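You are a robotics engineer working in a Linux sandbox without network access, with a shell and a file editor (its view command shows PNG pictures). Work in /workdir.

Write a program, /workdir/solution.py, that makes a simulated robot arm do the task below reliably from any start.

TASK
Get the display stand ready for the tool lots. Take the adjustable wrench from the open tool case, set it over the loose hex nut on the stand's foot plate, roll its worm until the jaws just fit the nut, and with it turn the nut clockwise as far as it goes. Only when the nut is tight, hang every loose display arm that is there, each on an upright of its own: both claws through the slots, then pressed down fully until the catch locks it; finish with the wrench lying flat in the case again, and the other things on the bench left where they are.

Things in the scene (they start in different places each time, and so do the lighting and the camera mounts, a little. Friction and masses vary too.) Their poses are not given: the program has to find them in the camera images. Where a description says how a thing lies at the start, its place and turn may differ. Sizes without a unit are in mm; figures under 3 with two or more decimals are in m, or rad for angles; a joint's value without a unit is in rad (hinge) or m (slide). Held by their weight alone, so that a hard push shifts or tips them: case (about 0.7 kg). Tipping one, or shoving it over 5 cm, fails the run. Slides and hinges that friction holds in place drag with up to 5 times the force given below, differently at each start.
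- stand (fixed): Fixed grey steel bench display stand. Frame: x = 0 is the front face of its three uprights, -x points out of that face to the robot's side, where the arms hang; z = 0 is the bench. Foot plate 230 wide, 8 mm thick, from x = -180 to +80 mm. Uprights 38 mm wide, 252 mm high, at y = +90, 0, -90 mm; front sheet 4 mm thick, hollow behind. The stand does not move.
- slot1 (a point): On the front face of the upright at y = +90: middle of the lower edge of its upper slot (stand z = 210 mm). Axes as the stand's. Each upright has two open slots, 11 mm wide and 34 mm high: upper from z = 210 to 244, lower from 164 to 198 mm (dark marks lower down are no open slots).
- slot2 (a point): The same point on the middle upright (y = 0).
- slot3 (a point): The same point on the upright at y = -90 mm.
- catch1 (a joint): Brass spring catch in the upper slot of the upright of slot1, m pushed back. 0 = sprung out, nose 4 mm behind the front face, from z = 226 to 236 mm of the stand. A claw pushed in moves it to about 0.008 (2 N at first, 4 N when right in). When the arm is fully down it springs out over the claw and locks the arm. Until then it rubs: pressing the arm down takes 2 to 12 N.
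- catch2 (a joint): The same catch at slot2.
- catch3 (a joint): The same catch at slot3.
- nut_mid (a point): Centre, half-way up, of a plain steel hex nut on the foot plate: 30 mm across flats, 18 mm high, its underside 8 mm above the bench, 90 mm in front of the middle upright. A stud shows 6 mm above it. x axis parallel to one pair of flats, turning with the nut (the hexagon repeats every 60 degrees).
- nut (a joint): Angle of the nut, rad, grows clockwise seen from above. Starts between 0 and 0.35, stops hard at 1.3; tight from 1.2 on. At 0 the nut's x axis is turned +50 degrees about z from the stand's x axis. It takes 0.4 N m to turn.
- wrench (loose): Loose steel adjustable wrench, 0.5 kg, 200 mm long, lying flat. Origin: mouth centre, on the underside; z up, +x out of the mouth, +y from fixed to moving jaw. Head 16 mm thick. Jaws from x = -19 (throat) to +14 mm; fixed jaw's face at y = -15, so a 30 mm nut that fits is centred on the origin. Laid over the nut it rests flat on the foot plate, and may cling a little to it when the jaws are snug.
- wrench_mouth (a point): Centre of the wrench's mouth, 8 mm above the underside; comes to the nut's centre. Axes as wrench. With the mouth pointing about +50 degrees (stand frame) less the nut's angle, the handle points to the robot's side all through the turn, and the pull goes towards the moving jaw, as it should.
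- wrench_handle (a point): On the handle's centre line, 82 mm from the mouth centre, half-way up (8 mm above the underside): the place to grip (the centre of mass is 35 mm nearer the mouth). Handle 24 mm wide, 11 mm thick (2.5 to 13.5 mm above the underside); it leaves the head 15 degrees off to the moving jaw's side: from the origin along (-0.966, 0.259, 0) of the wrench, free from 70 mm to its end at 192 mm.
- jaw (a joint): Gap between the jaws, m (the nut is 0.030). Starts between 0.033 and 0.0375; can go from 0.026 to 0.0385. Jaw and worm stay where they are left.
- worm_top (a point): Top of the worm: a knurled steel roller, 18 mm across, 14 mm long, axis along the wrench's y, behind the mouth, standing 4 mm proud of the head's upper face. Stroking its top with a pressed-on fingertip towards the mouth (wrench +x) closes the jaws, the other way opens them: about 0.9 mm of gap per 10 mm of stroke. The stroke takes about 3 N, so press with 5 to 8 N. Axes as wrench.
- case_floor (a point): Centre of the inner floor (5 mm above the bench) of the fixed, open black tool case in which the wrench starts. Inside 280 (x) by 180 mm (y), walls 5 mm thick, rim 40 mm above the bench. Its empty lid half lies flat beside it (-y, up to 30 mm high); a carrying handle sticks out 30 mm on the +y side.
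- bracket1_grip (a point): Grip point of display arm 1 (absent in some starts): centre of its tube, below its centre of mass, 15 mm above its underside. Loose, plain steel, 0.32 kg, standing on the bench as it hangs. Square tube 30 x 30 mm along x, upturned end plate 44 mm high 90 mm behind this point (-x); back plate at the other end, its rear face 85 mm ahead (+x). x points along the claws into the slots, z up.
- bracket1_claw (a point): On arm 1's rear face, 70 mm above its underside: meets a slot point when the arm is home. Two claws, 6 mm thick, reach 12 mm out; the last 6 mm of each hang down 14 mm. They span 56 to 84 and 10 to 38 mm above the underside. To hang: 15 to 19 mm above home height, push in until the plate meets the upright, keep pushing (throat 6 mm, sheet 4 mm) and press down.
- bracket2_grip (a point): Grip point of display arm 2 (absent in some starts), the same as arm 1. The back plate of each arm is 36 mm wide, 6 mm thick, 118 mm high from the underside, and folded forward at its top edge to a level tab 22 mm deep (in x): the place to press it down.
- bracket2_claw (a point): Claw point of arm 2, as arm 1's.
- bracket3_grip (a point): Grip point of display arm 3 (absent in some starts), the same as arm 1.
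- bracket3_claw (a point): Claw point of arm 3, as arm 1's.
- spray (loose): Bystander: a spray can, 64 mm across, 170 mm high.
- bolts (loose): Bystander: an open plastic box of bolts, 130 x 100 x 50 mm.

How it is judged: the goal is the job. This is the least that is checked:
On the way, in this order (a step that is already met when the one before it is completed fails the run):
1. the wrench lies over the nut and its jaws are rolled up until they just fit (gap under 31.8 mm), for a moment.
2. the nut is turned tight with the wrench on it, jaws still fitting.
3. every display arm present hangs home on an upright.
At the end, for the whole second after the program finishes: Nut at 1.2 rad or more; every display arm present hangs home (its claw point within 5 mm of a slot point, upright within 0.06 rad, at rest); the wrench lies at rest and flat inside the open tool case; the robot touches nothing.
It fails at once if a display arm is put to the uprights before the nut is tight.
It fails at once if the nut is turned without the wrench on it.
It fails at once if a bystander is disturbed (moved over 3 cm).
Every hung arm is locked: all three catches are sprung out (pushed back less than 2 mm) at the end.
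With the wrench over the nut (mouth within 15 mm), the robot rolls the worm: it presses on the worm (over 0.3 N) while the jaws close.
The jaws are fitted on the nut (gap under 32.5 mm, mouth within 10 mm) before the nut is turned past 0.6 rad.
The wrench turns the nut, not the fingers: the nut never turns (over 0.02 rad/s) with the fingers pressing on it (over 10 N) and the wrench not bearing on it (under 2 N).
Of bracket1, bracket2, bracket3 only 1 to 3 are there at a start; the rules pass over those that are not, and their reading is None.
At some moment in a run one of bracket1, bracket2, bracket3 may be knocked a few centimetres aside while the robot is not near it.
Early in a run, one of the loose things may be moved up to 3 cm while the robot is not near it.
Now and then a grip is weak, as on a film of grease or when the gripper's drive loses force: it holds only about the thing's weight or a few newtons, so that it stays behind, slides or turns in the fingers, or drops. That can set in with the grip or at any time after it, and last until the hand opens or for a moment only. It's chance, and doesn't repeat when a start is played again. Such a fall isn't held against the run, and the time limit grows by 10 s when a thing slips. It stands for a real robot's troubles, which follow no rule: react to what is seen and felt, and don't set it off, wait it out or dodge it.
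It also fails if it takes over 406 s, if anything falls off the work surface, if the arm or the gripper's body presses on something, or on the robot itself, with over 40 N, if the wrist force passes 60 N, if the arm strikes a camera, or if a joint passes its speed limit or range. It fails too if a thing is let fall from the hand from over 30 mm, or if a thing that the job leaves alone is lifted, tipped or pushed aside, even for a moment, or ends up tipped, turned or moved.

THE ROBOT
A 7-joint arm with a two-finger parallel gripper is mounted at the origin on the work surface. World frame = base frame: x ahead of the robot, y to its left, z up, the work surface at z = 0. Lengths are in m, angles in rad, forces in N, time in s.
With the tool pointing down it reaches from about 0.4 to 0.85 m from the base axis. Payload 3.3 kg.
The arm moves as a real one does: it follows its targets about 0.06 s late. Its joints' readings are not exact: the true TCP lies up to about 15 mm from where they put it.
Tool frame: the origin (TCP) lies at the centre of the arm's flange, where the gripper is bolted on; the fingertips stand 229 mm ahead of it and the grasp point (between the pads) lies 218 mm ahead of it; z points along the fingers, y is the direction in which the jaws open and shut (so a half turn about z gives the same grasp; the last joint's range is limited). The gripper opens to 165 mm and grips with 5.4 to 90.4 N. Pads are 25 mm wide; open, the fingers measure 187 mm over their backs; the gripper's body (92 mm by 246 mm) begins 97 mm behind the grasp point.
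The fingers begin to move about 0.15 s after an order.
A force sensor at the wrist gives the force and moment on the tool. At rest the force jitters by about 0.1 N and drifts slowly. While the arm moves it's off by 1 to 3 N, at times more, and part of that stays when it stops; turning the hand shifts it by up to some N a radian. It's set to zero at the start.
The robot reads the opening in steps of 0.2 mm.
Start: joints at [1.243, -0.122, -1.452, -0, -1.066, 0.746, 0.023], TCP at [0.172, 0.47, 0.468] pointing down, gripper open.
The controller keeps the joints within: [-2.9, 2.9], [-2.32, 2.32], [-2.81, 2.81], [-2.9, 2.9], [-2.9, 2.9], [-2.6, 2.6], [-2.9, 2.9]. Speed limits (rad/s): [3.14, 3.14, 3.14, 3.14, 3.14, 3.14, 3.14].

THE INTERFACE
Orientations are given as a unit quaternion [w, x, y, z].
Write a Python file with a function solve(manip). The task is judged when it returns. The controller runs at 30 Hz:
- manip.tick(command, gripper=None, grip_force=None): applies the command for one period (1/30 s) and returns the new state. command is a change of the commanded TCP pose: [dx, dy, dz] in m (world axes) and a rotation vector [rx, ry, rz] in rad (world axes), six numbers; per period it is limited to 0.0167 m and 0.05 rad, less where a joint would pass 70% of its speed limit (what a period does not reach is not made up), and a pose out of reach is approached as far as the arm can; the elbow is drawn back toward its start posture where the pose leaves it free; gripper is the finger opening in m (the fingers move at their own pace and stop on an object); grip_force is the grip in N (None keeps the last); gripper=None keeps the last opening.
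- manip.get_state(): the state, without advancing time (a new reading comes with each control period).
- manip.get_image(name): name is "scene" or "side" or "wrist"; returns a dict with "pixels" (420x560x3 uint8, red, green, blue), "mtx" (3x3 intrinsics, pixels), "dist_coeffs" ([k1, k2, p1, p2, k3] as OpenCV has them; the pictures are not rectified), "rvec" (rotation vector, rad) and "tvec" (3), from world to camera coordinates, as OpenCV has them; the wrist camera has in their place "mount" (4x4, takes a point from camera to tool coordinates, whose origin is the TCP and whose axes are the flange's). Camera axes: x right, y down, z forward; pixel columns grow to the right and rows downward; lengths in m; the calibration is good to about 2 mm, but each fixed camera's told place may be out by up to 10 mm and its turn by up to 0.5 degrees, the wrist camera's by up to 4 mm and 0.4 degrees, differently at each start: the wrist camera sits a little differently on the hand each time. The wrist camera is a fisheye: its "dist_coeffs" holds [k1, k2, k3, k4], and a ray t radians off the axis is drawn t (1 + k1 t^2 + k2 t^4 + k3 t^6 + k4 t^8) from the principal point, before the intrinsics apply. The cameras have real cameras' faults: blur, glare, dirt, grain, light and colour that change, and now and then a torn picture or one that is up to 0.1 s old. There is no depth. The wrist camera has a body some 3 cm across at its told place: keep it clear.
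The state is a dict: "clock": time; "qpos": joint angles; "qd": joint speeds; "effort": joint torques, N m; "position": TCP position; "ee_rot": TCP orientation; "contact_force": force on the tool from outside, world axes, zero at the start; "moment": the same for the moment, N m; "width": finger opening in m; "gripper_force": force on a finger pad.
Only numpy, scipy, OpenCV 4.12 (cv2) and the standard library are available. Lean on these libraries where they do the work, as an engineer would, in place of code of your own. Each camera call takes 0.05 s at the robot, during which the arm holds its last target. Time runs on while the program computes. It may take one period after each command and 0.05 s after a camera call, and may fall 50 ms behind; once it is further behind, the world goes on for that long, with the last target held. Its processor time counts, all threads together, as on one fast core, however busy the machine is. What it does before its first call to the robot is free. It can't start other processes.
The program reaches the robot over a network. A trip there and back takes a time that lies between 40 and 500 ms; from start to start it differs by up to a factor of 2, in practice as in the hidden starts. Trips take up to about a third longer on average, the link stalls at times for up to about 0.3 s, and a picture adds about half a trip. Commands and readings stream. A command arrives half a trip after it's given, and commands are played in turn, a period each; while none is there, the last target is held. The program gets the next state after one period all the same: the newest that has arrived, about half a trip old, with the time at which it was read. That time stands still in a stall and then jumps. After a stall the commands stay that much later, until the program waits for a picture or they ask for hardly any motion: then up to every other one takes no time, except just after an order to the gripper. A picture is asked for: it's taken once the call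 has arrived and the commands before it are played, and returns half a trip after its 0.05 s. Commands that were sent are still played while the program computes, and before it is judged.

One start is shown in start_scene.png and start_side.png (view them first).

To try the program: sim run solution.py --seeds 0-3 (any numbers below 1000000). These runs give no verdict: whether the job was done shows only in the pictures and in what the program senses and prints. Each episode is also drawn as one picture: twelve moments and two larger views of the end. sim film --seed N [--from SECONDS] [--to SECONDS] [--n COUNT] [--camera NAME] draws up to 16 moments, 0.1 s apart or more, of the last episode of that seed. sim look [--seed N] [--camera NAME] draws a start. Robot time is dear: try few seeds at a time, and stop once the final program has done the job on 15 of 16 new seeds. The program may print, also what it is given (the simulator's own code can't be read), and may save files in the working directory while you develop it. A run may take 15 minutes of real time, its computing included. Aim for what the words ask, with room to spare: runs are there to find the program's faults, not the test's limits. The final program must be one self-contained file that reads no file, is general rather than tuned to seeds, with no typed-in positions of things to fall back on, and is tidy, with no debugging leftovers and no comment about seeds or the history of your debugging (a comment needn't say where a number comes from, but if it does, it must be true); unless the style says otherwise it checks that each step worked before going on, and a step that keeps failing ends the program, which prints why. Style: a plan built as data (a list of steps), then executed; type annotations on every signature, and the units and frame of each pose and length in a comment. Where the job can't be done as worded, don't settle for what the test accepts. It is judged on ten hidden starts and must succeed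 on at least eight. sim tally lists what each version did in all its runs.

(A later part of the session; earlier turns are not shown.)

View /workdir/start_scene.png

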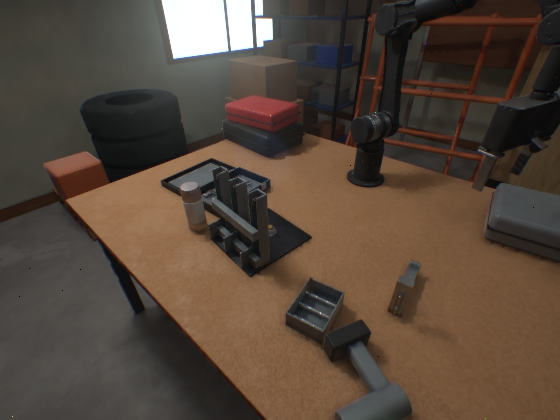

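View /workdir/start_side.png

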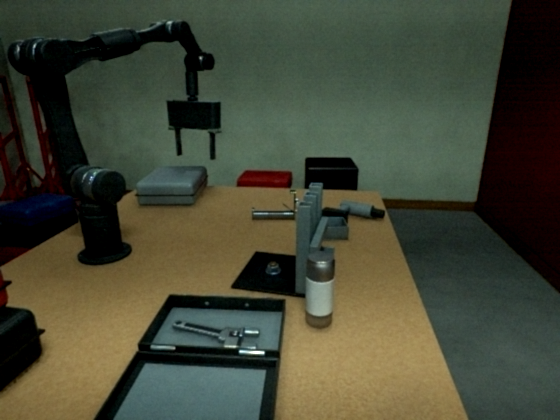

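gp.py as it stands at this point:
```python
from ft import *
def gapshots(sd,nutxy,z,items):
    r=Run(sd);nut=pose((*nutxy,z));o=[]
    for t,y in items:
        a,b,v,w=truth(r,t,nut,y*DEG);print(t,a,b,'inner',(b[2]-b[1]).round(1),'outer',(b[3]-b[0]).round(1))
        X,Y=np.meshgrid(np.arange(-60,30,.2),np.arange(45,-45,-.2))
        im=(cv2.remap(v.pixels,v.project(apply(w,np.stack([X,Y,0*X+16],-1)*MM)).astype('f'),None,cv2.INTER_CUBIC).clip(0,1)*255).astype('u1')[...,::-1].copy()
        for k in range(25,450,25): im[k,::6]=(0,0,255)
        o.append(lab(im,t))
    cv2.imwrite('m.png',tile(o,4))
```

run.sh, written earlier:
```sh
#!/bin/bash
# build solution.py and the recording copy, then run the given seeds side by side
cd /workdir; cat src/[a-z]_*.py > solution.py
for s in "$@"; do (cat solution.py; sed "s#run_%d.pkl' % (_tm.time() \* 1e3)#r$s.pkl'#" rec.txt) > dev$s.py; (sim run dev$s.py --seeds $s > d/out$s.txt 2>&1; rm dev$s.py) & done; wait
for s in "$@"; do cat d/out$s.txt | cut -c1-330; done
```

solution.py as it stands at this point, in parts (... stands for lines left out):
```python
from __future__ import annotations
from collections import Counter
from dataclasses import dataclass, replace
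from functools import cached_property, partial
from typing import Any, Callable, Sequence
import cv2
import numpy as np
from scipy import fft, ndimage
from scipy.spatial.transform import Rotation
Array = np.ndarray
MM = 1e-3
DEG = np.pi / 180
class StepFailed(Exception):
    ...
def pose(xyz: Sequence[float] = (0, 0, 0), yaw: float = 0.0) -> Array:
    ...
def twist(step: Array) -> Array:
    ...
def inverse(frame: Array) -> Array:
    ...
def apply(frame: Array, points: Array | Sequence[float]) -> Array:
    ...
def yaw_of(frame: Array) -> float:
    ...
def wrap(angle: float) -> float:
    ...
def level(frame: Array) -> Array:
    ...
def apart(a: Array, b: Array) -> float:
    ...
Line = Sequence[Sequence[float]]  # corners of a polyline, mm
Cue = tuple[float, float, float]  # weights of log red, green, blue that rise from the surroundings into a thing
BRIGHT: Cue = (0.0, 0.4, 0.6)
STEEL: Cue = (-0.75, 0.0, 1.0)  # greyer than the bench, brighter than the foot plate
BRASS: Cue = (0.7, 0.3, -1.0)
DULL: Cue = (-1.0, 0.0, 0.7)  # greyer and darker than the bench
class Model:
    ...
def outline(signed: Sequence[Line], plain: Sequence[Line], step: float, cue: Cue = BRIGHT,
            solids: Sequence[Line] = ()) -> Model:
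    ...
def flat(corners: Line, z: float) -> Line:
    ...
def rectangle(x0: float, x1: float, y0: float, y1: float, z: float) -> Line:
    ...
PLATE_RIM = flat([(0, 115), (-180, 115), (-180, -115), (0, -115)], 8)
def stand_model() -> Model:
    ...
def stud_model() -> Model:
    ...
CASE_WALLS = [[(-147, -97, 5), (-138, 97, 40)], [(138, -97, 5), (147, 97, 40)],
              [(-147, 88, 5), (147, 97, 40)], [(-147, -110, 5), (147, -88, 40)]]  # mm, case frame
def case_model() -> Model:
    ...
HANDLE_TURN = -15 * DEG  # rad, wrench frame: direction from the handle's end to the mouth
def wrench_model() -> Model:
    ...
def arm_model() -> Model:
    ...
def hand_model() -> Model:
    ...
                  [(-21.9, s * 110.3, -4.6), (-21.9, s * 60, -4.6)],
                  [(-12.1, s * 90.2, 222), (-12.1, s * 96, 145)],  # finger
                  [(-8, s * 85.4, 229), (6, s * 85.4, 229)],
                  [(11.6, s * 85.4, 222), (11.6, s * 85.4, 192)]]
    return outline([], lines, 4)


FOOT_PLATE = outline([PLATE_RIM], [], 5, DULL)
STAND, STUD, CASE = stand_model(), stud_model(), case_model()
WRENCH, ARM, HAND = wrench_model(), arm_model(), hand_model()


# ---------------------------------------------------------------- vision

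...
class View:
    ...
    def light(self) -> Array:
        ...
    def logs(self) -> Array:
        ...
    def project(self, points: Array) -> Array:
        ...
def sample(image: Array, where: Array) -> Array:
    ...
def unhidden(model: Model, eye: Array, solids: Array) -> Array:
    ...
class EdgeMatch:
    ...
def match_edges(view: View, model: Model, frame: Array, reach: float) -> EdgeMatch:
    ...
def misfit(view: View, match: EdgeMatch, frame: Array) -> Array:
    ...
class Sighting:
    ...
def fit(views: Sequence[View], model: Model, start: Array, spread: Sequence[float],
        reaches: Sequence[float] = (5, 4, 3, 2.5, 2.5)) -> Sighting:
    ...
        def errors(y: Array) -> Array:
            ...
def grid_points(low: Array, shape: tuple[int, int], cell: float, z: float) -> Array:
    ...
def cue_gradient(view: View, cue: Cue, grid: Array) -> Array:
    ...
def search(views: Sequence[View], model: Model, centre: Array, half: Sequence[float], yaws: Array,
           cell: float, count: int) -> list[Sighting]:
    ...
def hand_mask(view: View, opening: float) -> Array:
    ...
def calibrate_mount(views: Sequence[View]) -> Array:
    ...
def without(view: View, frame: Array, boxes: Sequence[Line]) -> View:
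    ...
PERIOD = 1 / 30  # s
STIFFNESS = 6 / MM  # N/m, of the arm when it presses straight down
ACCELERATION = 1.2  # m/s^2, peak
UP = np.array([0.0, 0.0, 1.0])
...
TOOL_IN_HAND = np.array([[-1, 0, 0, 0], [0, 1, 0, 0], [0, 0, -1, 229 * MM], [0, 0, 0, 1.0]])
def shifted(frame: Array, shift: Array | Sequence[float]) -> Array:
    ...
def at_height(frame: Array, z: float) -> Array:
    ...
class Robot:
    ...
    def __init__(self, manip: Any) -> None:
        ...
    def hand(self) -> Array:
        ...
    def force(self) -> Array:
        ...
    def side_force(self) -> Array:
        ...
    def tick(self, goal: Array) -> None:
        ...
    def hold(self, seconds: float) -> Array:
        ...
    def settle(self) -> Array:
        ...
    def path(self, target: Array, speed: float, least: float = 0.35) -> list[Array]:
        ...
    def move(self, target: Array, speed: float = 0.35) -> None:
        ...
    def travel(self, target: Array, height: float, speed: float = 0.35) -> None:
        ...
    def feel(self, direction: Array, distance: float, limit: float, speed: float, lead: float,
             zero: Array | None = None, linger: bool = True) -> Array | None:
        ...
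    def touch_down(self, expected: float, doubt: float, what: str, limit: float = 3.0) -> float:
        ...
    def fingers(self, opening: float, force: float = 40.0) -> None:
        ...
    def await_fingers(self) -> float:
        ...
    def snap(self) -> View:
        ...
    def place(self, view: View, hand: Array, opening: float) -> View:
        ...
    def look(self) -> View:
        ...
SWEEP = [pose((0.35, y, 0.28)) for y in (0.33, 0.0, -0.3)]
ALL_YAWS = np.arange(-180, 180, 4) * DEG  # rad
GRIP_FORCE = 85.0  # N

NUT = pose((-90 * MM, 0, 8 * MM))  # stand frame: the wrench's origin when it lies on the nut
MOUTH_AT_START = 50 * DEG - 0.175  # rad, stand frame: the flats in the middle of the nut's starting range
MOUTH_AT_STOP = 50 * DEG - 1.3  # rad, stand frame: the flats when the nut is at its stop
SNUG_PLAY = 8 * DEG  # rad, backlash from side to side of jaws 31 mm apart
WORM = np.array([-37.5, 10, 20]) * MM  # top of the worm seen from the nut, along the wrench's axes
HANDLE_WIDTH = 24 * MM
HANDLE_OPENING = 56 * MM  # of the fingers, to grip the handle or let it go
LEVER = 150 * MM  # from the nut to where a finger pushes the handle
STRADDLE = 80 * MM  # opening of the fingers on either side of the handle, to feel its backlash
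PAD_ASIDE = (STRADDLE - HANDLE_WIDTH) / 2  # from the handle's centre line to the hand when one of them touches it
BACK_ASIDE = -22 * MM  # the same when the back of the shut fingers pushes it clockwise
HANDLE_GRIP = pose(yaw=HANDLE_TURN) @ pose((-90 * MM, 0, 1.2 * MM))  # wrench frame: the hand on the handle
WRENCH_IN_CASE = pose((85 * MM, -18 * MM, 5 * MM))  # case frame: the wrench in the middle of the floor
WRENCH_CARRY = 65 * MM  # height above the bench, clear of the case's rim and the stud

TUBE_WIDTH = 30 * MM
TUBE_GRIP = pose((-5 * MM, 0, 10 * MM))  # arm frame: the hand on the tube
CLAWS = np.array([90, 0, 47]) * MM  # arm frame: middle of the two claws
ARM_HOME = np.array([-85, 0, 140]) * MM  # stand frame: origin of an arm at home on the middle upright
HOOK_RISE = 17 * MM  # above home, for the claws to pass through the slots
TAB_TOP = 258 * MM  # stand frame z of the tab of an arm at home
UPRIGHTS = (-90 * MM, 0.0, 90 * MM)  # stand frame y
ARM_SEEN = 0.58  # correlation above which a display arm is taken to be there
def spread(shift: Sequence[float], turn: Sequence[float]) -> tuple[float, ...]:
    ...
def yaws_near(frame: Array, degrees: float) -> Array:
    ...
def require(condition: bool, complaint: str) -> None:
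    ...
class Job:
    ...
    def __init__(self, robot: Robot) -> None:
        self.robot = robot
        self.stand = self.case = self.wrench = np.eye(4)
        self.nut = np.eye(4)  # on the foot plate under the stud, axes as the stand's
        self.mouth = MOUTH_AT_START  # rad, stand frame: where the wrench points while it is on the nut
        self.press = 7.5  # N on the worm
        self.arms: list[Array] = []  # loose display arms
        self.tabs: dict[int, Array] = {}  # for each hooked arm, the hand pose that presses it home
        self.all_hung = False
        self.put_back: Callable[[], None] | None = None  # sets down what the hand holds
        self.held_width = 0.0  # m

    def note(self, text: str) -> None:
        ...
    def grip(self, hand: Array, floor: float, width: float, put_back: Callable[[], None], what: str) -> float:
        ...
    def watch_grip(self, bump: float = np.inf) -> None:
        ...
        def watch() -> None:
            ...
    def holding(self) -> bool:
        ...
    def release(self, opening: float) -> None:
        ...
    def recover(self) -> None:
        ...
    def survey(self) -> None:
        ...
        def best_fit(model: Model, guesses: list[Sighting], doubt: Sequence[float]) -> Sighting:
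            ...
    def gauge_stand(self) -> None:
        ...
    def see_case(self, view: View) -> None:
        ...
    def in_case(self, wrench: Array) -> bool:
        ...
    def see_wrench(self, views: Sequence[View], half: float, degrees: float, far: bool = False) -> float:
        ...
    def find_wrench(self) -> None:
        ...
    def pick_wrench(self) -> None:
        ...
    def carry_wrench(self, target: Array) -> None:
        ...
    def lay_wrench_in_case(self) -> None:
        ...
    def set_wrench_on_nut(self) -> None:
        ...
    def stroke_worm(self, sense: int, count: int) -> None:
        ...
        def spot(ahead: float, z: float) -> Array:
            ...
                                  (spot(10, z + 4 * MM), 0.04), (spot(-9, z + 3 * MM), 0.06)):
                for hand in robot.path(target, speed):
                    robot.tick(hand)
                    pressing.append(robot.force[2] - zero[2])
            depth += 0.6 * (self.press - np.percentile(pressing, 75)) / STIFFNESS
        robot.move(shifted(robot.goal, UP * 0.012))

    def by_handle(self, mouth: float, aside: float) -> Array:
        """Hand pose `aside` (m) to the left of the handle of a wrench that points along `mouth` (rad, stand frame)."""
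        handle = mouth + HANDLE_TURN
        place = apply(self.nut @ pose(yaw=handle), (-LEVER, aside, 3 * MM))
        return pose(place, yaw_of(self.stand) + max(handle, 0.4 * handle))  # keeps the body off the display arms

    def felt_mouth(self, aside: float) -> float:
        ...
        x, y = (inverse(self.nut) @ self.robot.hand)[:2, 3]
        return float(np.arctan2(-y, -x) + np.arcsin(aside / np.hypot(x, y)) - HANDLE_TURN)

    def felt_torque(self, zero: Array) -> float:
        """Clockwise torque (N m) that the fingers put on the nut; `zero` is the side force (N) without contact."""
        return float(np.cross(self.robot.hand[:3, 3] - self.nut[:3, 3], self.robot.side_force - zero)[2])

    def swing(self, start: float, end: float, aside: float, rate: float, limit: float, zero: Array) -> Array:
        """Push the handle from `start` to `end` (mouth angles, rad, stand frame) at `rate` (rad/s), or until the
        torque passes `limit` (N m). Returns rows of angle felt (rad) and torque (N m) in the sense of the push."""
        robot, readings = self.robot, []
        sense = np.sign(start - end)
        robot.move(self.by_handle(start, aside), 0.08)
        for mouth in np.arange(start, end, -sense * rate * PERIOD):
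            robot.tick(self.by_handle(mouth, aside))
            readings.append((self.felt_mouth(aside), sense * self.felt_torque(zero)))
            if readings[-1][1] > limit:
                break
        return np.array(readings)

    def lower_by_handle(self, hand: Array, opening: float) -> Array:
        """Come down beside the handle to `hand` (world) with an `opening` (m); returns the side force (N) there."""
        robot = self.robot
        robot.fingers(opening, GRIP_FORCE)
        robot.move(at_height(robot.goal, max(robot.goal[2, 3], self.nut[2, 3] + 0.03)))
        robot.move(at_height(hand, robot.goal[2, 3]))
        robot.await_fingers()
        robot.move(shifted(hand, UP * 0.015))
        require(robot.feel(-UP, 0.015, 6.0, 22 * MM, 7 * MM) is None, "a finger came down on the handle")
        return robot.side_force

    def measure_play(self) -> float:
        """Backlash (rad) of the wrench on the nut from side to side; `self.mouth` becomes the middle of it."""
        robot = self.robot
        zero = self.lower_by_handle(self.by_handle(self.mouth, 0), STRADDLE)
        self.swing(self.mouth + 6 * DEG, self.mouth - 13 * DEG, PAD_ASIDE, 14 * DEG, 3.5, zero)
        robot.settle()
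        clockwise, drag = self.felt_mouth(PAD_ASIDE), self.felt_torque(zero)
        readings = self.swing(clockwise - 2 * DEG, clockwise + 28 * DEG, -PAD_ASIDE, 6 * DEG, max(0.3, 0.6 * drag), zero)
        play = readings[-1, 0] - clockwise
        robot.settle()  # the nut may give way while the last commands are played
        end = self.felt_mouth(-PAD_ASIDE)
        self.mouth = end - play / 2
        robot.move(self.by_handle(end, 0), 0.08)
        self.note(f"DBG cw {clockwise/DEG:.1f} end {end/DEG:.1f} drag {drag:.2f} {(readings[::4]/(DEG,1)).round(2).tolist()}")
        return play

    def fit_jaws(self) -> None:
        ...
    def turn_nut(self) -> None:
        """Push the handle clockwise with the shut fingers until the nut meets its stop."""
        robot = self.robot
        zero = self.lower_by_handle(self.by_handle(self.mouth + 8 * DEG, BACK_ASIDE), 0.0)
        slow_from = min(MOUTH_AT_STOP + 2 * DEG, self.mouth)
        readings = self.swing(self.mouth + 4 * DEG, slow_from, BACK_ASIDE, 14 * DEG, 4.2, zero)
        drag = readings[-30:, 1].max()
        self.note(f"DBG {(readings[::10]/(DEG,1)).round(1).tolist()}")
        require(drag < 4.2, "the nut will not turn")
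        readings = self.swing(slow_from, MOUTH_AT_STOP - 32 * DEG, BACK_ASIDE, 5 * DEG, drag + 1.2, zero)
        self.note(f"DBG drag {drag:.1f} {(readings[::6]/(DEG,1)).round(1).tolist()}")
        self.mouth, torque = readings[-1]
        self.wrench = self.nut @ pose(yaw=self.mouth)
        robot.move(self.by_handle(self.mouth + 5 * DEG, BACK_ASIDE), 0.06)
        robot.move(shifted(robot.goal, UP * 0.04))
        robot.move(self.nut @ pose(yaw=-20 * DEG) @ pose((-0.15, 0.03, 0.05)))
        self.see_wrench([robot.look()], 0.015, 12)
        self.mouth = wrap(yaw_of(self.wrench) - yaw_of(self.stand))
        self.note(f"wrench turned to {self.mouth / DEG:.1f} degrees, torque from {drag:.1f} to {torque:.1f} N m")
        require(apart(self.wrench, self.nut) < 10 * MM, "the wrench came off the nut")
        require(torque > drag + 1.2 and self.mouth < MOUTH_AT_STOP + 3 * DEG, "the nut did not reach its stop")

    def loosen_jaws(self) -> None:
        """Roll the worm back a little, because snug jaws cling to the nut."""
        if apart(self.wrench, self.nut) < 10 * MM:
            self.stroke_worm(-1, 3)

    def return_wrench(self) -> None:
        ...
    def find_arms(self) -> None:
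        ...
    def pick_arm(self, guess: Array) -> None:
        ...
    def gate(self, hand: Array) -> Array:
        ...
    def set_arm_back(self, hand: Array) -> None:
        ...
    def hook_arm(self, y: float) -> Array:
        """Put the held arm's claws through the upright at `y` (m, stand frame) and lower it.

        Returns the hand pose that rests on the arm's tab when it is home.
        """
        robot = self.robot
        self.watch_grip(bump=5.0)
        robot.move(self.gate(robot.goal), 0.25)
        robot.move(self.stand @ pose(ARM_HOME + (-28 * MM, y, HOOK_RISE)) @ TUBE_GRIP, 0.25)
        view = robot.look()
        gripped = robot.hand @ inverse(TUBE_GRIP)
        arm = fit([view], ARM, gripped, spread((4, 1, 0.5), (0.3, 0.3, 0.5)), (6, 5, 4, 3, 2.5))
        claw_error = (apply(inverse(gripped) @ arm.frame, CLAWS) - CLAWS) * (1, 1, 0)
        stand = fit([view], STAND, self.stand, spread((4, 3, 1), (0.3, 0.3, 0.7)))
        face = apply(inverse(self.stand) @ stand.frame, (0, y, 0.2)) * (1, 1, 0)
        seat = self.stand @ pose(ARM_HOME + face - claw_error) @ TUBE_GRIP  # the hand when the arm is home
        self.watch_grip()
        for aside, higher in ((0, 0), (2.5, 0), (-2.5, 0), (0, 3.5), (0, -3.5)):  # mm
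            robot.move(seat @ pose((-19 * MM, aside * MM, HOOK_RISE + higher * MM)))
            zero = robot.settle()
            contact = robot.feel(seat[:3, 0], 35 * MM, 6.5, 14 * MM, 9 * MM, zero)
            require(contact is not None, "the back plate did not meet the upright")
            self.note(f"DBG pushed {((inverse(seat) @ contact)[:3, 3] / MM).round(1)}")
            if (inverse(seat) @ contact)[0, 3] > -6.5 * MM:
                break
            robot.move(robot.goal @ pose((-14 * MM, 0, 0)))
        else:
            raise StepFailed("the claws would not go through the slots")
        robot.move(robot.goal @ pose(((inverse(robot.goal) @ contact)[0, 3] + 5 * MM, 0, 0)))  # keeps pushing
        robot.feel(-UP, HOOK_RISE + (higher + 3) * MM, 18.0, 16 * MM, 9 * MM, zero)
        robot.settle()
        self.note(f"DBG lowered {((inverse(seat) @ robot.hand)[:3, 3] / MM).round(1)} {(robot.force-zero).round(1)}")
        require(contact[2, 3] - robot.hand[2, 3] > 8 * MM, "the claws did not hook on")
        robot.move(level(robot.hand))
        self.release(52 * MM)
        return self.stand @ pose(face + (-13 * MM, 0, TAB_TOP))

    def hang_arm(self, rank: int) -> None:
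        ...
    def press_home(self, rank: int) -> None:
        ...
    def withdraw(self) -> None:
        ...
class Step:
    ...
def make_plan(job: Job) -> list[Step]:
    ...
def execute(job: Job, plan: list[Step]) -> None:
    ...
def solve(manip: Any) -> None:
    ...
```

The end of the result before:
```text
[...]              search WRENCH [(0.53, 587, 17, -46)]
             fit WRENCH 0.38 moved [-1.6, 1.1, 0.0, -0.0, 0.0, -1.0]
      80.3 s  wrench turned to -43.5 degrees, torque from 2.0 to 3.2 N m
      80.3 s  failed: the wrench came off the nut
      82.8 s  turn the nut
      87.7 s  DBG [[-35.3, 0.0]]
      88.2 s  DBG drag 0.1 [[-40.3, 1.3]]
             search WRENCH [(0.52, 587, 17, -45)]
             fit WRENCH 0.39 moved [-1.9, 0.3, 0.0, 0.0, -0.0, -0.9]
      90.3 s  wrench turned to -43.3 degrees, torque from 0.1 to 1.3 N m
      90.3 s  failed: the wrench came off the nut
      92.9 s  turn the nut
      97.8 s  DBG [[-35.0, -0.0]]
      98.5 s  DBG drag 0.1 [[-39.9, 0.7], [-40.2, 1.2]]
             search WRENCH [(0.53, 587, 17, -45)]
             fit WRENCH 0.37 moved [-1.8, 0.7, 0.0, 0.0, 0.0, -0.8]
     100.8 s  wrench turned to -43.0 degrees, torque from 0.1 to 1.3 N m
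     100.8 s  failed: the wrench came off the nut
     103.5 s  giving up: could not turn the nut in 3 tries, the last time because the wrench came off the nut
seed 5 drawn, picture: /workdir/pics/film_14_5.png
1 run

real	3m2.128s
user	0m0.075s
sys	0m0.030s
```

```bash
cd /workdir; python3 -c "
from gp import *
gapshots(5,(.594,.008),.015,[(33.8,38),(55,38),(63,33),(68,20),(71.5,-15),(75,-35),(77.5,-44),(80,-44)])
o=[]
for sd,t in((6,133),(9,136.5),(6,29),(5,30)):
    r=Run(sd);ks=[k for k in range(len(r.ims)) if r.view(k)[1]['clock']<t];v,st=r.view(ks[-1]);H=tool(st)@np.linalg.inv(np.array([[-1,0,0,0],[0,1,0,0],[0,0,-1,.229],[0,0,0,1]]))
    o.append(draw(v,[(ARM,H@pose((.005,0,-.01)))] if t>100 else [(WRENCH,H@inverse(pose(yaw=HANDLE_TURN)@pose((-.09,0,.0012))))],(170,50,400,230),4))
cv2.imwrite('m2.png',tile(o,2))"
```

View /workdir/m.png

View /workdir/m2.png

```text
33.8 [ 0.3  1.9 36.5] [-34.7 -16.2  19.7  37.8] inner 35.9 outer 72.5
55 [ 1.5  1.6 38.6] [-32.2 -14.8  19.9  36.9] inner 34.7 outer 69.1
63 [-2.2 -0.9 34.3] [-31.4 -14.5  20.   36.4] inner 34.5 outer 67.8
68 [-2.4 -0.9 34.3] [-31.4 -14.5  19.8  36.3] inner 34.3 outer 67.7
71.5 [ -4.    1.2 -11.5] [-31.7 -15.2  21.1  36.1] inner 36.3 outer 67.8
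75 [ -4.3   3.3 -32.6] [-32.2 -15.2  20.5  36. ] inner 35.7 outer 68.2
77.5 [ -4.    4.1 -44.6] [-31.7 -15.6  20.   37.9] inner 35.6 outer 69.6
80 [ -1.1  -7.  -30.9] [-33.7 -13.2  18.3  39.4] inner 31.5 outer 73.1
```

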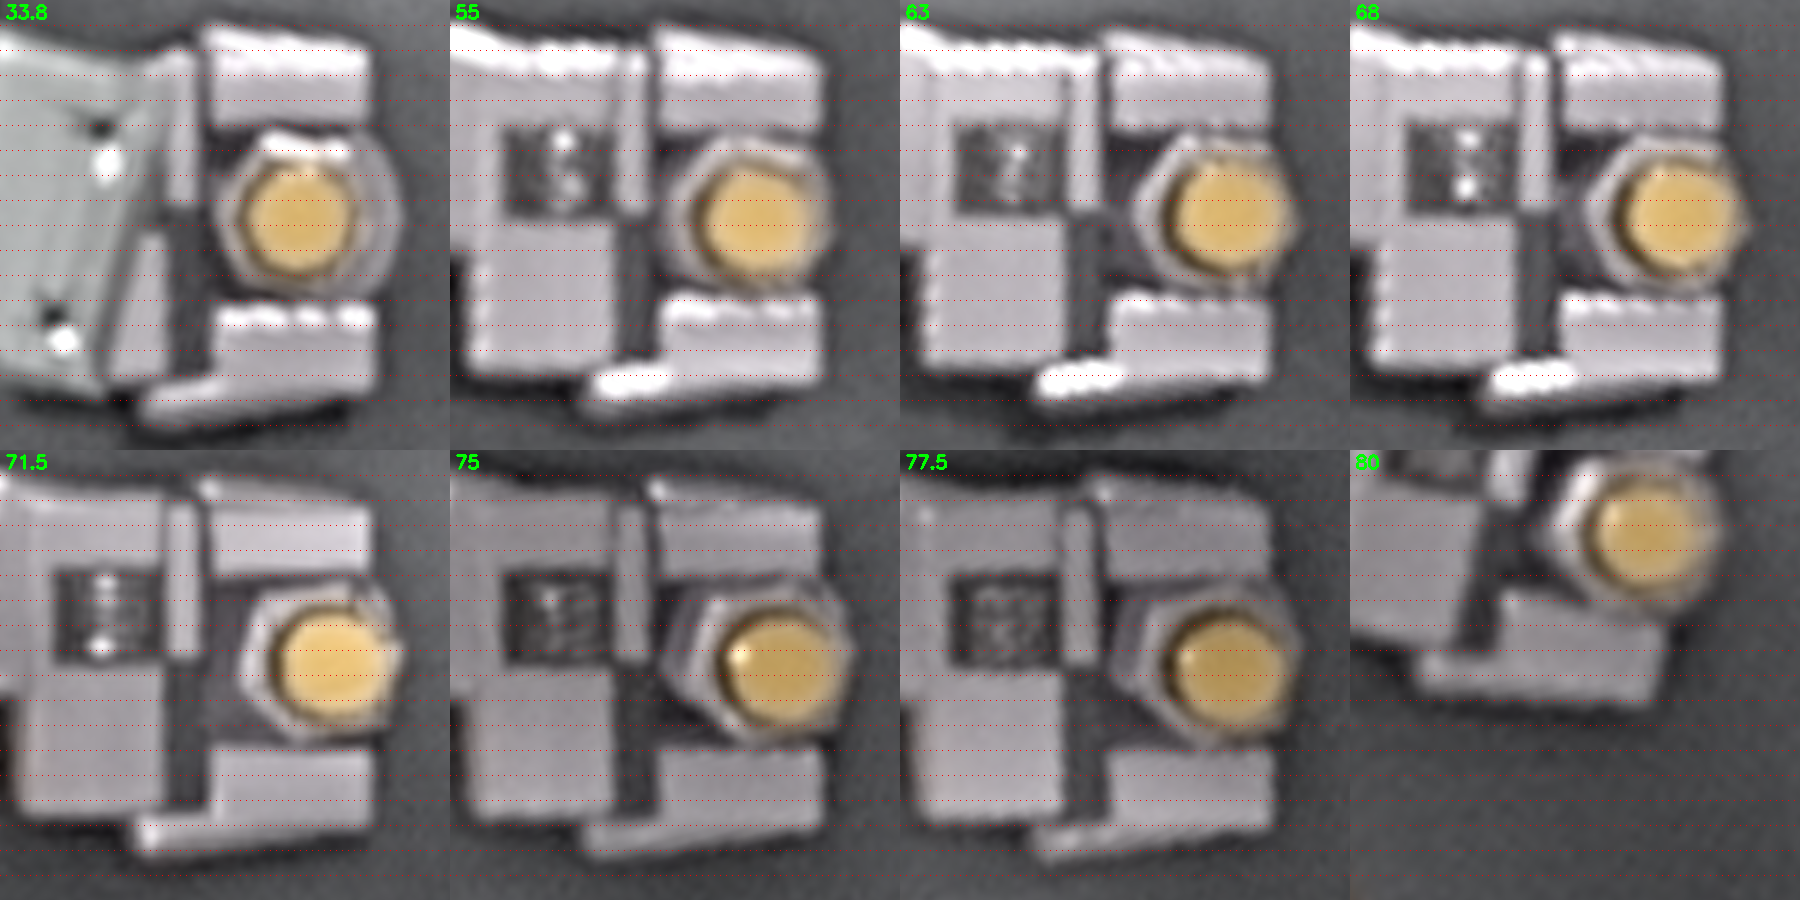

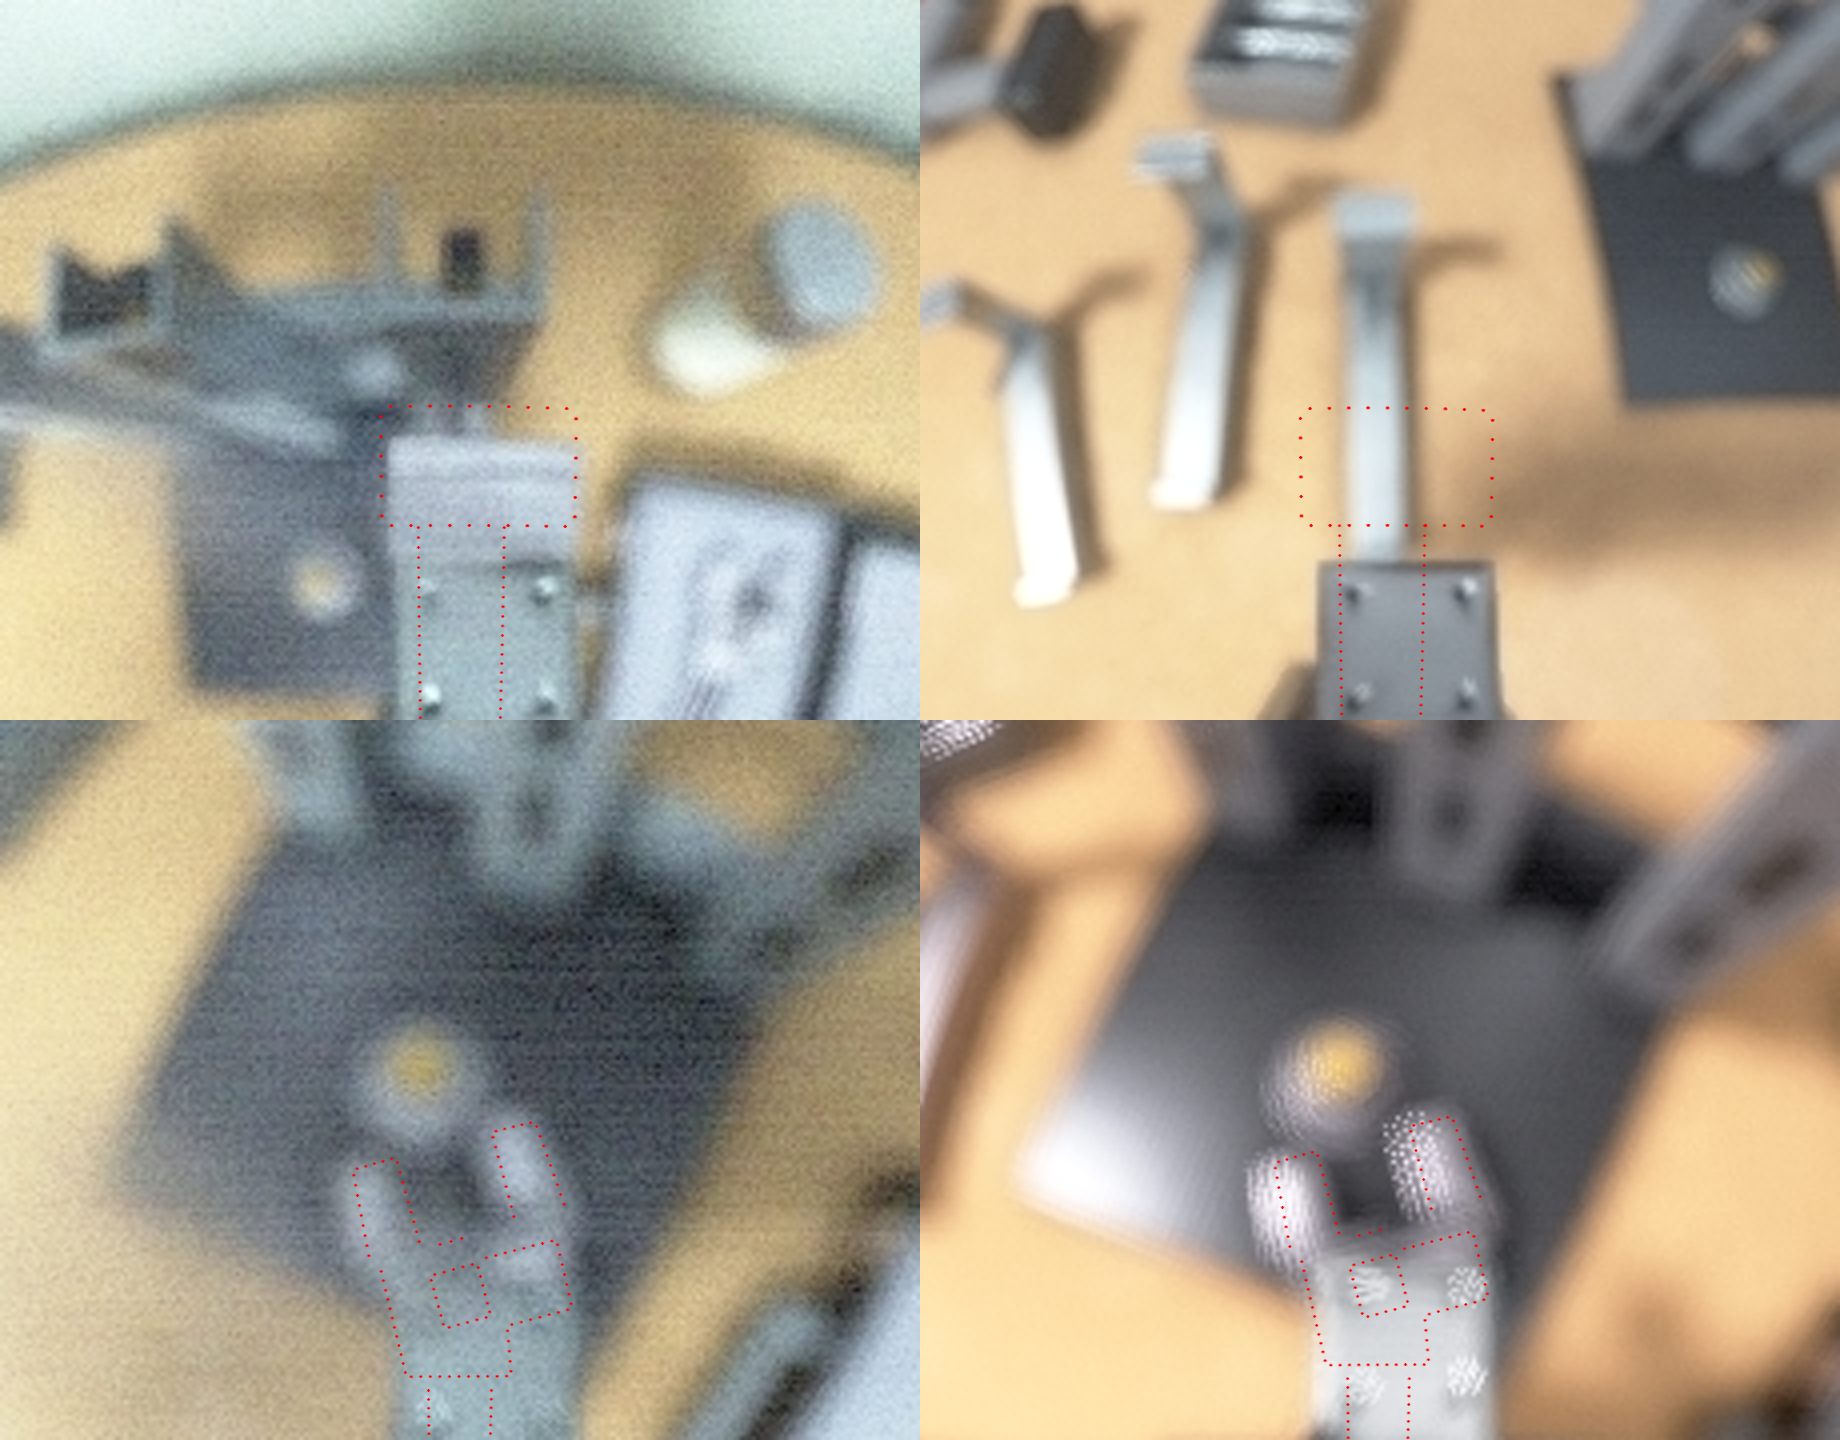

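```bash
cd /workdir; cat > ed.py <<'E'
class F:
    def __init__(s,n): s.n='/workdir/src/'+n+'.py';s.s=open(s.n).read()
    def sub(s,a,b):
        assert a in s.s,a
        s.s=s.s.replace(a,b);return s
    def cut(s,a,b,new):
        i=s.s.index(a);j=s.s.index(b,i);s.s=s.s[:i]+new+s.s[j:];return s
    def save(s): open(s.n,'w').write(s.s)
E
python3 - <<'E'
from ed import F
f=F('b_models')
f.sub("FOOT_PLATE = outline","TAB = outline([], [flat([(63, -18), (85, -18), (85, 18), (63, 18)], 118)], 1.5)  # what shows of a held arm\nFOOT_PLATE = outline").save()
f=F('e_job')
f.sub("TUBE_GRIP = pose((-5 * MM","TUBE_GRIP = pose((-8 * MM")
f.sub("SNUG_PLAY =","BEARING = 0.45  # N m, more than it takes to slide the wrench over the foot plate and less than to turn the nut\nSNUG_PLAY =")
f.sub('''    def by_handle(self, mouth: float, aside: float) -> Array:
        """Hand pose `aside` (m) to the left of the handle of a wrench that points along `mouth` (rad, stand frame)."""''','''    def by_handle(self, mouth: float, aside: float, lever: float = LEVER) -> Array:
        """Hand pose `lever` (m) from the nut and `aside` (m) to the left of the handle, when the wrench points along
        `mouth` (rad, stand frame)."""''').sub("(-LEVER, aside, 3 * MM)","(-lever, aside, 3 * MM)")
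f.cut("    def swing(","    def lower_by_handle",'''    def swing(self, start: float, end: float, aside: float, rate: float, limit: float, zero: Array) -> Array:
        """Push the handle from `start` to `end` (mouth angles, rad, stand frame) at `rate` (rad/s), or until the
        torque passes `limit` (N m). Returns rows of angle felt (rad) and torque (N m) in the sense of the push.

        The finger spirals inwards, so that its friction keeps the wrench's throat against the nut.
        """
        robot, readings = self.robot, []
        sense = np.sign(start - end)
        lever = -(inverse(self.nut @ pose(yaw=self.felt_mouth(0) + HANDLE_TURN)) @ robot.goal)[0, 3]
        lever = np.sqrt(lever ** 2 - aside ** 2)
        robot.move(self.by_handle(start, aside, lever), 0.08)
        for mouth in np.arange(start, end, -sense * rate * PERIOD):
            robot.tick(self.by_handle(mouth, aside, lever - 0.14 * MM * abs(mouth - start) / DEG))
            readings.append((self.felt_mouth(aside), sense * self.felt_torque(zero)))
            if readings[-1][1] > limit:
                break
        return np.array(readings)

''')
f.cut("        lever = -(inverse","        robot.move(self.by_handle(start","        lever = np.sqrt(apart(robot.goal, self.nut) ** 2 - aside ** 2)\n")
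f.sub("LEVER = 150 * MM","LEVER = 157 * MM")
f.cut("        self.swing(self.mouth + 6 * DEG","        play = readings",'''        clockwise, drag, last = self.mouth + 8 * DEG, 0.0, self.mouth - 30 * DEG
        while drag < BEARING and clockwise > last + 3 * DEG:  # jaws that were wedged resist only for a moment
            self.swing(clockwise, last, PAD_ASIDE, 9 * DEG, BEARING, zero)
            robot.settle()
            clockwise, drag = self.felt_mouth(PAD_ASIDE), self.felt_torque(zero)
        readings = self.swing(clockwise - 2 * DEG, clockwise + 45 * DEG, -PAD_ASIDE, 7 * DEG,
                              max(BEARING, 0.6 * drag), zero)
''')
f.sub("        drag = readings[-30:, 1].max()\n","        self.drag = drag = max(self.drag, readings[-30:, 1].max())\n")
f.sub("        self.press = 7.5","        self.drag = 0.0  # N m that the nut takes just before its stop\n        self.press = 7.5")
f.sub('require(apart(self.wrench, self.nut) < 10 * MM, "the wrench came','require(apart(self.wrench, self.nut) < 14 * MM, "the wrench came')
f.sub("        if apart(self.wrench, self.nut) < 10 * MM:\n            self.stroke","        if apart(self.wrench, self.nut) < 14 * MM:\n            self.stroke")
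f.sub("        arm = fit([view], ARM, gripped, spread((4, 1, 0.5), (0.3, 0.3, 0.5)), (6, 5, 4, 3, 2.5))\n",'''        arm = max((fit([view], TAB, gripped @ pose((dx * MM, 0, 0)), spread((4, 1, 0.5), (0.3, 0.3, 0.5)))
                   for dx in (-5, 0, 5)), key=lambda seen: seen.support)
''')
f.save()
E
sed -i "s/'STAND STUD CASE WRENCH ARM HAND FOOT_PLATE'/'STAND STUD CASE WRENCH ARM HAND FOOT_PLATE TAB'/" rec.txt; ./run.sh 5 2
```

```text
seed 5: ran (294.07 s, 1.27 s of it while the program computed)
  peaks (forces smoothed over 0.04 s; joint_speed as a share of its limit): {'wrist_N': 29.32, 'joint_speed': 0.41}
  printed:
       0.0 s  survey the bench
             search FOOT_PLATE [(1.03, 690, 5, -2), (0.74, 490, -335, -10)]
             search CASE [(0.79, 454, -312, -12), (0.39, 610, 222, 8)]
       6.5 s  gauge the stand
             fit STAND 0.56 moved [-2.4, -0.2, 0.2, -0.2, -0.4, 0.0]
      14.1 s  set the wrench on the nut
             search CASE [(0.77, 446, -319, -10), (0.34, 438, -371, -10)]
             fit CASE 0.63 moved [-4.3, -2.6, -0.1, 0.0, 0.0, -3.4]
             search WRENCH [(0.53, 523, -338, -16), (0.37, 555, -318, -10)]
             search WRENCH [(0.54, 522, -338, -16), (0.39, 552, -314, -8)]
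             fit WRENCH 0.5 moved [-0.9, -0.4, -0.0, -0.0, -0.0, 0.9]
             search WRENCH [(0.44, 522, -340, -17)]
             fit WRENCH 0.42 moved [0.4, 0.8, 0.0, -0.0, 0.0, 1.3]
             fit WRENCH 0.33 moved [0.4, 0.5, -0.0, -0.0, -0.0, 0.0]
             fit STUD 0.47 moved [-1.9, -2.0, -0.0, 0.0, -0.0, -0.0]
      33.9 s  fit the jaws
      64.5 s  DBG cw 15.4 end 19.0 drag 0.80 [[8.44, 0.02], [12.18, -0.01], [13.68, -0.02], [13.7, 0.02], [14.34, -0.0], [15.48, 0.03], [16.35, 0.5]]
      64.5 s  backlash 0.9 degrees
      64.5 s  turn the nut
      71.9 s  DBG [[26.5, 0.0], [22.4, -0.0], [19.2, 0.2], [16.4, 1.0], [11.6, 1.2], [7.7, 1.7], [3.4, 1.7], [-0.2, 1.9], [-5.1, 2.1], [-8.9, 2.3]]
      79.0 s  DBG drag 2.4 [[-16.2, 2.6], [-16.5, 2.6], [-16.9, 2.6], [-17.6, 2.7], [-18.5, 2.7], [-19.3, 2.8], [-20.0, 2.8], [-20.9, 2.9], [-21.6, 2.9], [-22.5, 2.9], [-23.3, 2.9], [-24.2, 3.0], [-24.4, 3.0], [-25.6, 3.1], [-26.5, 3.1], [-27.4, 3.1], [-28.1, 3.1], [-29.1, 3.1], [-30.1, 3.1], [-31.0, 3.1], [-32.0, 3.1], [-33.0, 
             search WRENCH [(0.52, 592, 14, -49)]
             fit WRENCH 0.33 moved [-2.4, -0.3, 0.0, 0.0, -0.0, 1.1]
      81.9 s  wrench turned to -45.0 degrees, torque from 2.4 to 3.6 N m
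      81.9 s  loosen the jaws
      95.3 s  return the wrench
             search WRENCH [(0.54, 591, 11, -50), (0.26, 631, -22, -42)]
             search WRENCH [(0.53, 593, 12, -48), (0.35, 563, 21, -168)]
             fit WRENCH 0.39 moved [-1.8, 0.9, -0.0, 0.0, -0.0, -0.3]
             search WRENCH [(0.4, 591, 11, -50)]
             fit WRENCH 0.36 moved [-1.6, -1.0, 0.0, 0.0, -0.0, 0.1]
             search CASE [(0.78, 448, -319, -11), (0.32, 396, -307, -13)]
             fit CASE 0.62 moved [-7.0, -3.1, -0.2, 0.0, 0.0, -2.3]
             search WRENCH [(0.39, 523, -360, -13), (0.32, 560, -317, -7)]
             search WRENCH [(0.47, 519, -304, -4), (0.36, 522, -358, -12)]
             fit WRENCH 0.47 moved [-0.8, -0.3, -0.0, -0.0, -0.0, -0.2]
             search WRENCH [(0.36, 525, -362, -13)]
             fit WRENCH 0.37 moved [-0.7, -0.0, -0.0, 0.0, -0.0, -0.3]
     120.8 s  hang display arm 1
             search ARM [(0.87, 544, 306, -4), (0.87, 548, 382, 0), (0.84, 564, 218, -4), (0.56, 588, 302, -4), (0.54, 576, 382, -180), (0.51, 692, 310, -172)]
     127.5 s  3 loose display arm(s)
             search ARM [(0.59, 561, 215, -2), (0.45, 606, 212, -4)]
             fit ARM 0.54 moved [-1.4, -1.8, 0.0, 0.0, -0.0, 0.6]
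             fit TAB 0.9 moved [-1.0, -0.2, 0.0, 0.0, -0.0, -0.0]
             fit TAB 0.92 moved [-1.8, -0.1, 0.0, 0.0, -0.0, -0.1]
             fit TAB 0.5 moved [2.4, -0.2, 0.1, 0.0, -0.0, -0.1]
             fit STAND 0.38 moved [2.0, 1.9, -0.2, -0.2, -0.1, -0.5]
     143.3 s  DBG pushed [-6.1  0.3 16.7]
     146.1 s  DBG lowered [-5.9 -0.   0.7] [-13.1   0.5  10.3]
     147.3 s  press display arm 1 home
     153.4 s  tab pressed to +0.2 mm of its home height
     153.4 s  hang display arm 2
             search ARM [(0.7, 544, 303, -2), (0.65, 580, 303, -2)]
             fit ARM 0.55 moved [-1.1, -0.6, 0.0, 0.0, -0.0, -0.3]
             fit TAB 0.9 moved [-1.3, -0.5, 0.1, 0.1, -0.1, -0.2]
             fit TAB 0.95 moved [-1.9, -0.5, 0.1, 0.1, -0.1, -0.2]
             fit TAB 0.66 moved [-1.8, -0.6, 0.1, 0.1, -0.0, -0.2]
             fit STAND 0.41 moved [1.9, 2.2, 0.0, -0.4, -0.0, -0.0]
     169.6 s  DBG pushed [-6.6  0.2 16.8]
     171.7 s  DBG pushed [-18.8   4.7  16. ]
     174.4 s  DBG pushed [-6.7 -2.3 16.7]
     177.2 s  DBG pushed [-6.7  0.9 20. ]
     179.3 s  DBG pushed [-18.6   0.3  12.2]
     179.6 s  failed: the claws would not go through the slots
     190.6 s  hang display arm 2
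             search ARM [(0.87, 548, 302, -4), (0.87, 548, 382, 0), (0.57, 584, 302, 0), (0.54, 576, 382, -180), (0.5, 692, 310, -172), (0.46, 496, 306, -180)]
     196.7 s  2 loose display arm(s)
             search ARM [(0.69, 545, 302, -2), (0.64, 581, 302, -2)]
             fit ARM 0.55 moved [-1.8, -1.7, 0.0, 0.0, -0.0, 0.2]
             fit TAB 0.96 moved [2.7, -0.6, 0.1, 0.1, -0.0, -0.2]
             fit TAB 0.96 moved [-2.1, -0.5, 0.1, 0.1, -0.1, -0.2]
             fit TAB 0.61 moved [2.9, -0.6, 0.1, 0.1, 0.0, -0.2]
             fit STAND 0.41 moved [1.9, 2.2, 0.0, -0.4, -0.0, 0.0]
     212.0 s  DBG pushed [-6.6  0.7 16.7]
     214.0 s  DBG pushed [-18.8   5.6  16. ]
     216.8 s  DBG pushed [-6.6 -2.2 16.7]
     220.0 s  DBG pushed [-6.7  0.7 20.2]
     222.3 s  DBG pushed [-18.4   0.3  13. ]
     222.7 s  failed: the claws would not go through the slots
     233.7 s  hang display arm 2
             search ARM [(0.88, 548, 302, -4), (0.87, 548, 382, 0), (0.57, 584, 302, 0), (0.54, 576, 382, -180), (0.5, 692, 310, -172), (0.46, 496, 302, -180)]
     239.6 s  2 loose display arm(s)
             search ARM [(0.69, 545, 299, -2), (0.66, 581, 299, 0)]
             fit ARM 0.52 moved [1.7, -0.4, 0.1, -0.0, -0.0, 0.6]
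             fit TAB 0.94 moved [-0.7, -0.5, 0.1, 0.1, -0.1, -0.2]
             fit TAB 0.62 moved [-0.6, -0.6, 0.1, 0.1, -0.0, -0.2]
             fit TAB 0.47 moved [2.9, -0.7, 0.0, 0.1, 0.0, -0.2]
             fit STAND 0.43 moved [1.1, 1.6, 0.1, -0.5, 0.1, -0.2]
     254.6 s  DBG pushed [-6.4  0.3 16.8]
     257.3 s  DBG lowered [-6.2  0.1  0.7] [-13.4   0.8  10.8]
     258.6 s  press display arm 2 home
     264.9 s  tab pressed to +0.1 mm of its home height
     264.9 s  hang display arm 3
             search ARM [(0.78, 548, 382, 0), (0.48, 584, 385, 4)]
             fit ARM 0.7 moved [-0.9, -0.9, 0.0, 0.0, -0.0, 1.1]
             fit TAB 0.88 moved [1.0, -0.5, -0.0, 0.1, 0.0, -0.1]
             fit TAB 0.64 moved [0.2, -0.6, 0.0, 0.1, 0.0, -0.1]
             fit TAB 0.53 moved [2.1, -0.5, 0.0, 0.1, 0.0, -0.2]
             fit STAND 0.35 moved [-1.5, 2.9, 0.0, -0.3, -0.3, -0.2]
     281.6 s  DBG pushed [ 1.4  0.2 16.8]
     284.2 s  DBG lowered [1.6 0.  0.9] [-13.2   0.5   9.9]
     285.5 s  press display arm 3 home
     291.7 s  tab pressed to +0.3 mm of its home height
     291.7 s  withdraw
     292.3 s  done
seed 5 drawn, picture: /workdir/pics/film_15_5.png
1 run
seed 2: ran (153.85 s, 1.1 s of it while the program computed)
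  peaks (forces smoothed over 0.04 s; joint_speed as a share of its limit): {'wrist_N': 29.52, 'joint_speed': 0.38}
  printed:
       0.0 s  survey the bench
             search FOOT_PLATE [(0.95, 665, -20, -6), (0.74, 490, -380, 8)]
             search CASE [(0.81, 460, -354, 6), (0.48, 466, -456, 6)]
       6.1 s  gauge the stand
             fit STAND 0.58 moved [-0.1, -0.9, 0.5, -0.3, -0.2, 0.0]
      13.5 s  set the wrench on the nut
             search CASE [(0.9, 454, -368, 6), (0.44, 458, -420, 6)]
             fit CASE 0.7 moved [-2.8, -0.1, -2.3, 0.3, 0.0, 0.6]
             search WRENCH [(0.71, 545, -378, 8), (0.32, 578, -368, 12)]
             search WRENCH [(0.75, 546, -376, 8), (0.37, 579, -328, 12)]
             fit WRENCH 0.45 moved [1.1, 0.1, 0.1, -0.0, 0.0, 0.4]
             search WRENCH [(0.62, 547, -377, 9)]
             fit WRENCH 0.48 moved [0.2, -0.3, 0.1, -0.0, 0.0, 0.2]
             fit WRENCH 0.4 moved [3.3, -1.2, 0.2, 0.0, 0.0, 0.1]
             fit STUD 0.54 moved [-1.5, -1.5, -0.0, 0.0, -0.0, -0.0]
      33.8 s  fit the jaws
      61.7 s  DBG cw 37.4 end 42.0 drag 1.06 [[33.02, -0.1], [35.21, -0.04], [35.55, -0.01], [35.79, -0.01], [36.89, -0.02], [38.03, -0.01], [38.72, 0.25], [39.58, 0.34], [40.12, 0.47]]
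      61.7 s  backlash 3.3 degrees
      61.7 s  turn the nut
      70.4 s  DBG [[47.8, 0.1], [43.8, 0.1], [39.5, 0.5], [36.4, 1.1], [31.4, 1.1], [26.8, 1.0], [22.0, 1.0], [17.6, 1.1], [13.6, 1.2], [9.1, 1.6], [5.1, 1.8], [0.7, 1.9], [-3.2, 2.0], [-7.3, 2.1], [-11.4, 2.0]]
      74.7 s  DBG drag 2.1 [[-16.7, 1.9], [-16.7, 1.9], [-17.3, 1.9], [-18.2, 1.9], [-19.1, 1.9], [-20.0, 1.9], [-20.9, 1.9], [-22.0, 1.8], [-23.0, 1.8], [-23.9, 1.8], [-24.8, 1.8], [-25.9, 1.8], [-27.2, 1.8], [-28.1, 1.9], [-28.5, 2.1], [-28.6, 2.3], [-29.4, 2.4], [-29.7, 2.9], [-30.2, 3.0], [-31.0, 3.1]]
             search WRENCH [(0.59, 574, -12, -38)]
             fit WRENCH 0.46 moved [0.0, 0.3, 0.0, -0.0, -0.0, 0.8]
      77.3 s  wrench turned to -32.3 degrees, torque from 2.1 to 3.3 N m
      77.3 s  loosen the jaws
      90.3 s  return the wrench
             search WRENCH [(0.7, 575, -9, -35), (0.31, 612, -29, -29)]
             search WRENCH [(0.71, 574, -9, -36), (0.35, 487, 147, 124)]
             fit WRENCH 0.41 moved [1.5, -0.0, 0.1, 0.0, 0.0, 0.3]
             search WRENCH [(0.54, 576, -9, -35)]
             fit WRENCH 0.4 moved [-0.5, -0.3, 0.1, 0.0, 0.0, 0.2]
             search CASE [(0.89, 449, -370, 7), (0.43, 457, -418, 7)]
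             fit CASE 0.59 moved [0.5, 1.6, -1.9, 0.3, 0.0, -0.1]
             search WRENCH [(0.7, 535, -378, 5), (0.37, 572, -368, 11)]
             search WRENCH [(0.72, 536, -374, 8), (0.4, 404, -371, -180)]
             fit WRENCH 0.49 moved [1.4, 0.6, 0.1, -0.0, 0.0, -0.1]
             search WRENCH [(0.62, 537, -374, 7)]
             fit WRENCH 0.46 moved [0.3, -0.1, 0.0, 0.0, 0.0, -0.6]
     114.6 s  hang display arm 1
             search ARM [(0.89, 508, 262, -16), (0.56, 536, 254, 164), (0.47, 460, 274, 168), (0.44, 652, 258, -168), (0.43, 648, 218, 160), (0.43, 644, 270, -156)]
     121.4 s  1 loose display arm(s)
             search ARM [(0.79, 505, 262, -14), (0.55, 544, 250, -18)]
             fit ARM 0.52 moved [2.4, -1.3, 0.1, -0.0, 0.0, 1.1]
             fit TAB 0.9 moved [2.2, -0.1, -0.0, 0.0, 0.0, -0.0]
             fit TAB 0.9 moved [-2.6, -0.1, -0.0, 0.0, -0.0, -0.0]
             fit TAB 0.62 moved [-2.4, 0.0, -0.1, 0.0, 0.0, -0.0]
             fit STAND 0.39 moved [1.5, -0.2, 0.1, -0.2, -0.0, -0.1]
     136.2 s  DBG pushed [-6.1  0.3 16.7]
     138.8 s  DBG lowered [-5.9 -0.2  0.5] [-13.    1.7  11. ]
     140.0 s  press display arm 1 home
     146.1 s  tab pressed to +0.1 mm of its home height
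     146.1 s  hang display arm 2
             search ARM [(0.42, 560, 98, 172), (0.4, 648, 90, 176), (0.38, 508, 38, 88), (0.37, 600, 102, 0), (0.37, 724, 266, 156), (0.36, 508, 10, 84)]
     151.2 s  0 loose display arm(s)
     151.2 s  press display arm 2 home
     151.2 s  hang display arm 3
     151.2 s  press display arm 3 home
     151.2 s  withdraw
     152.3 s  done
seed 2 drawn, picture: /workdir/pics/film_16_2.png
1 run
```

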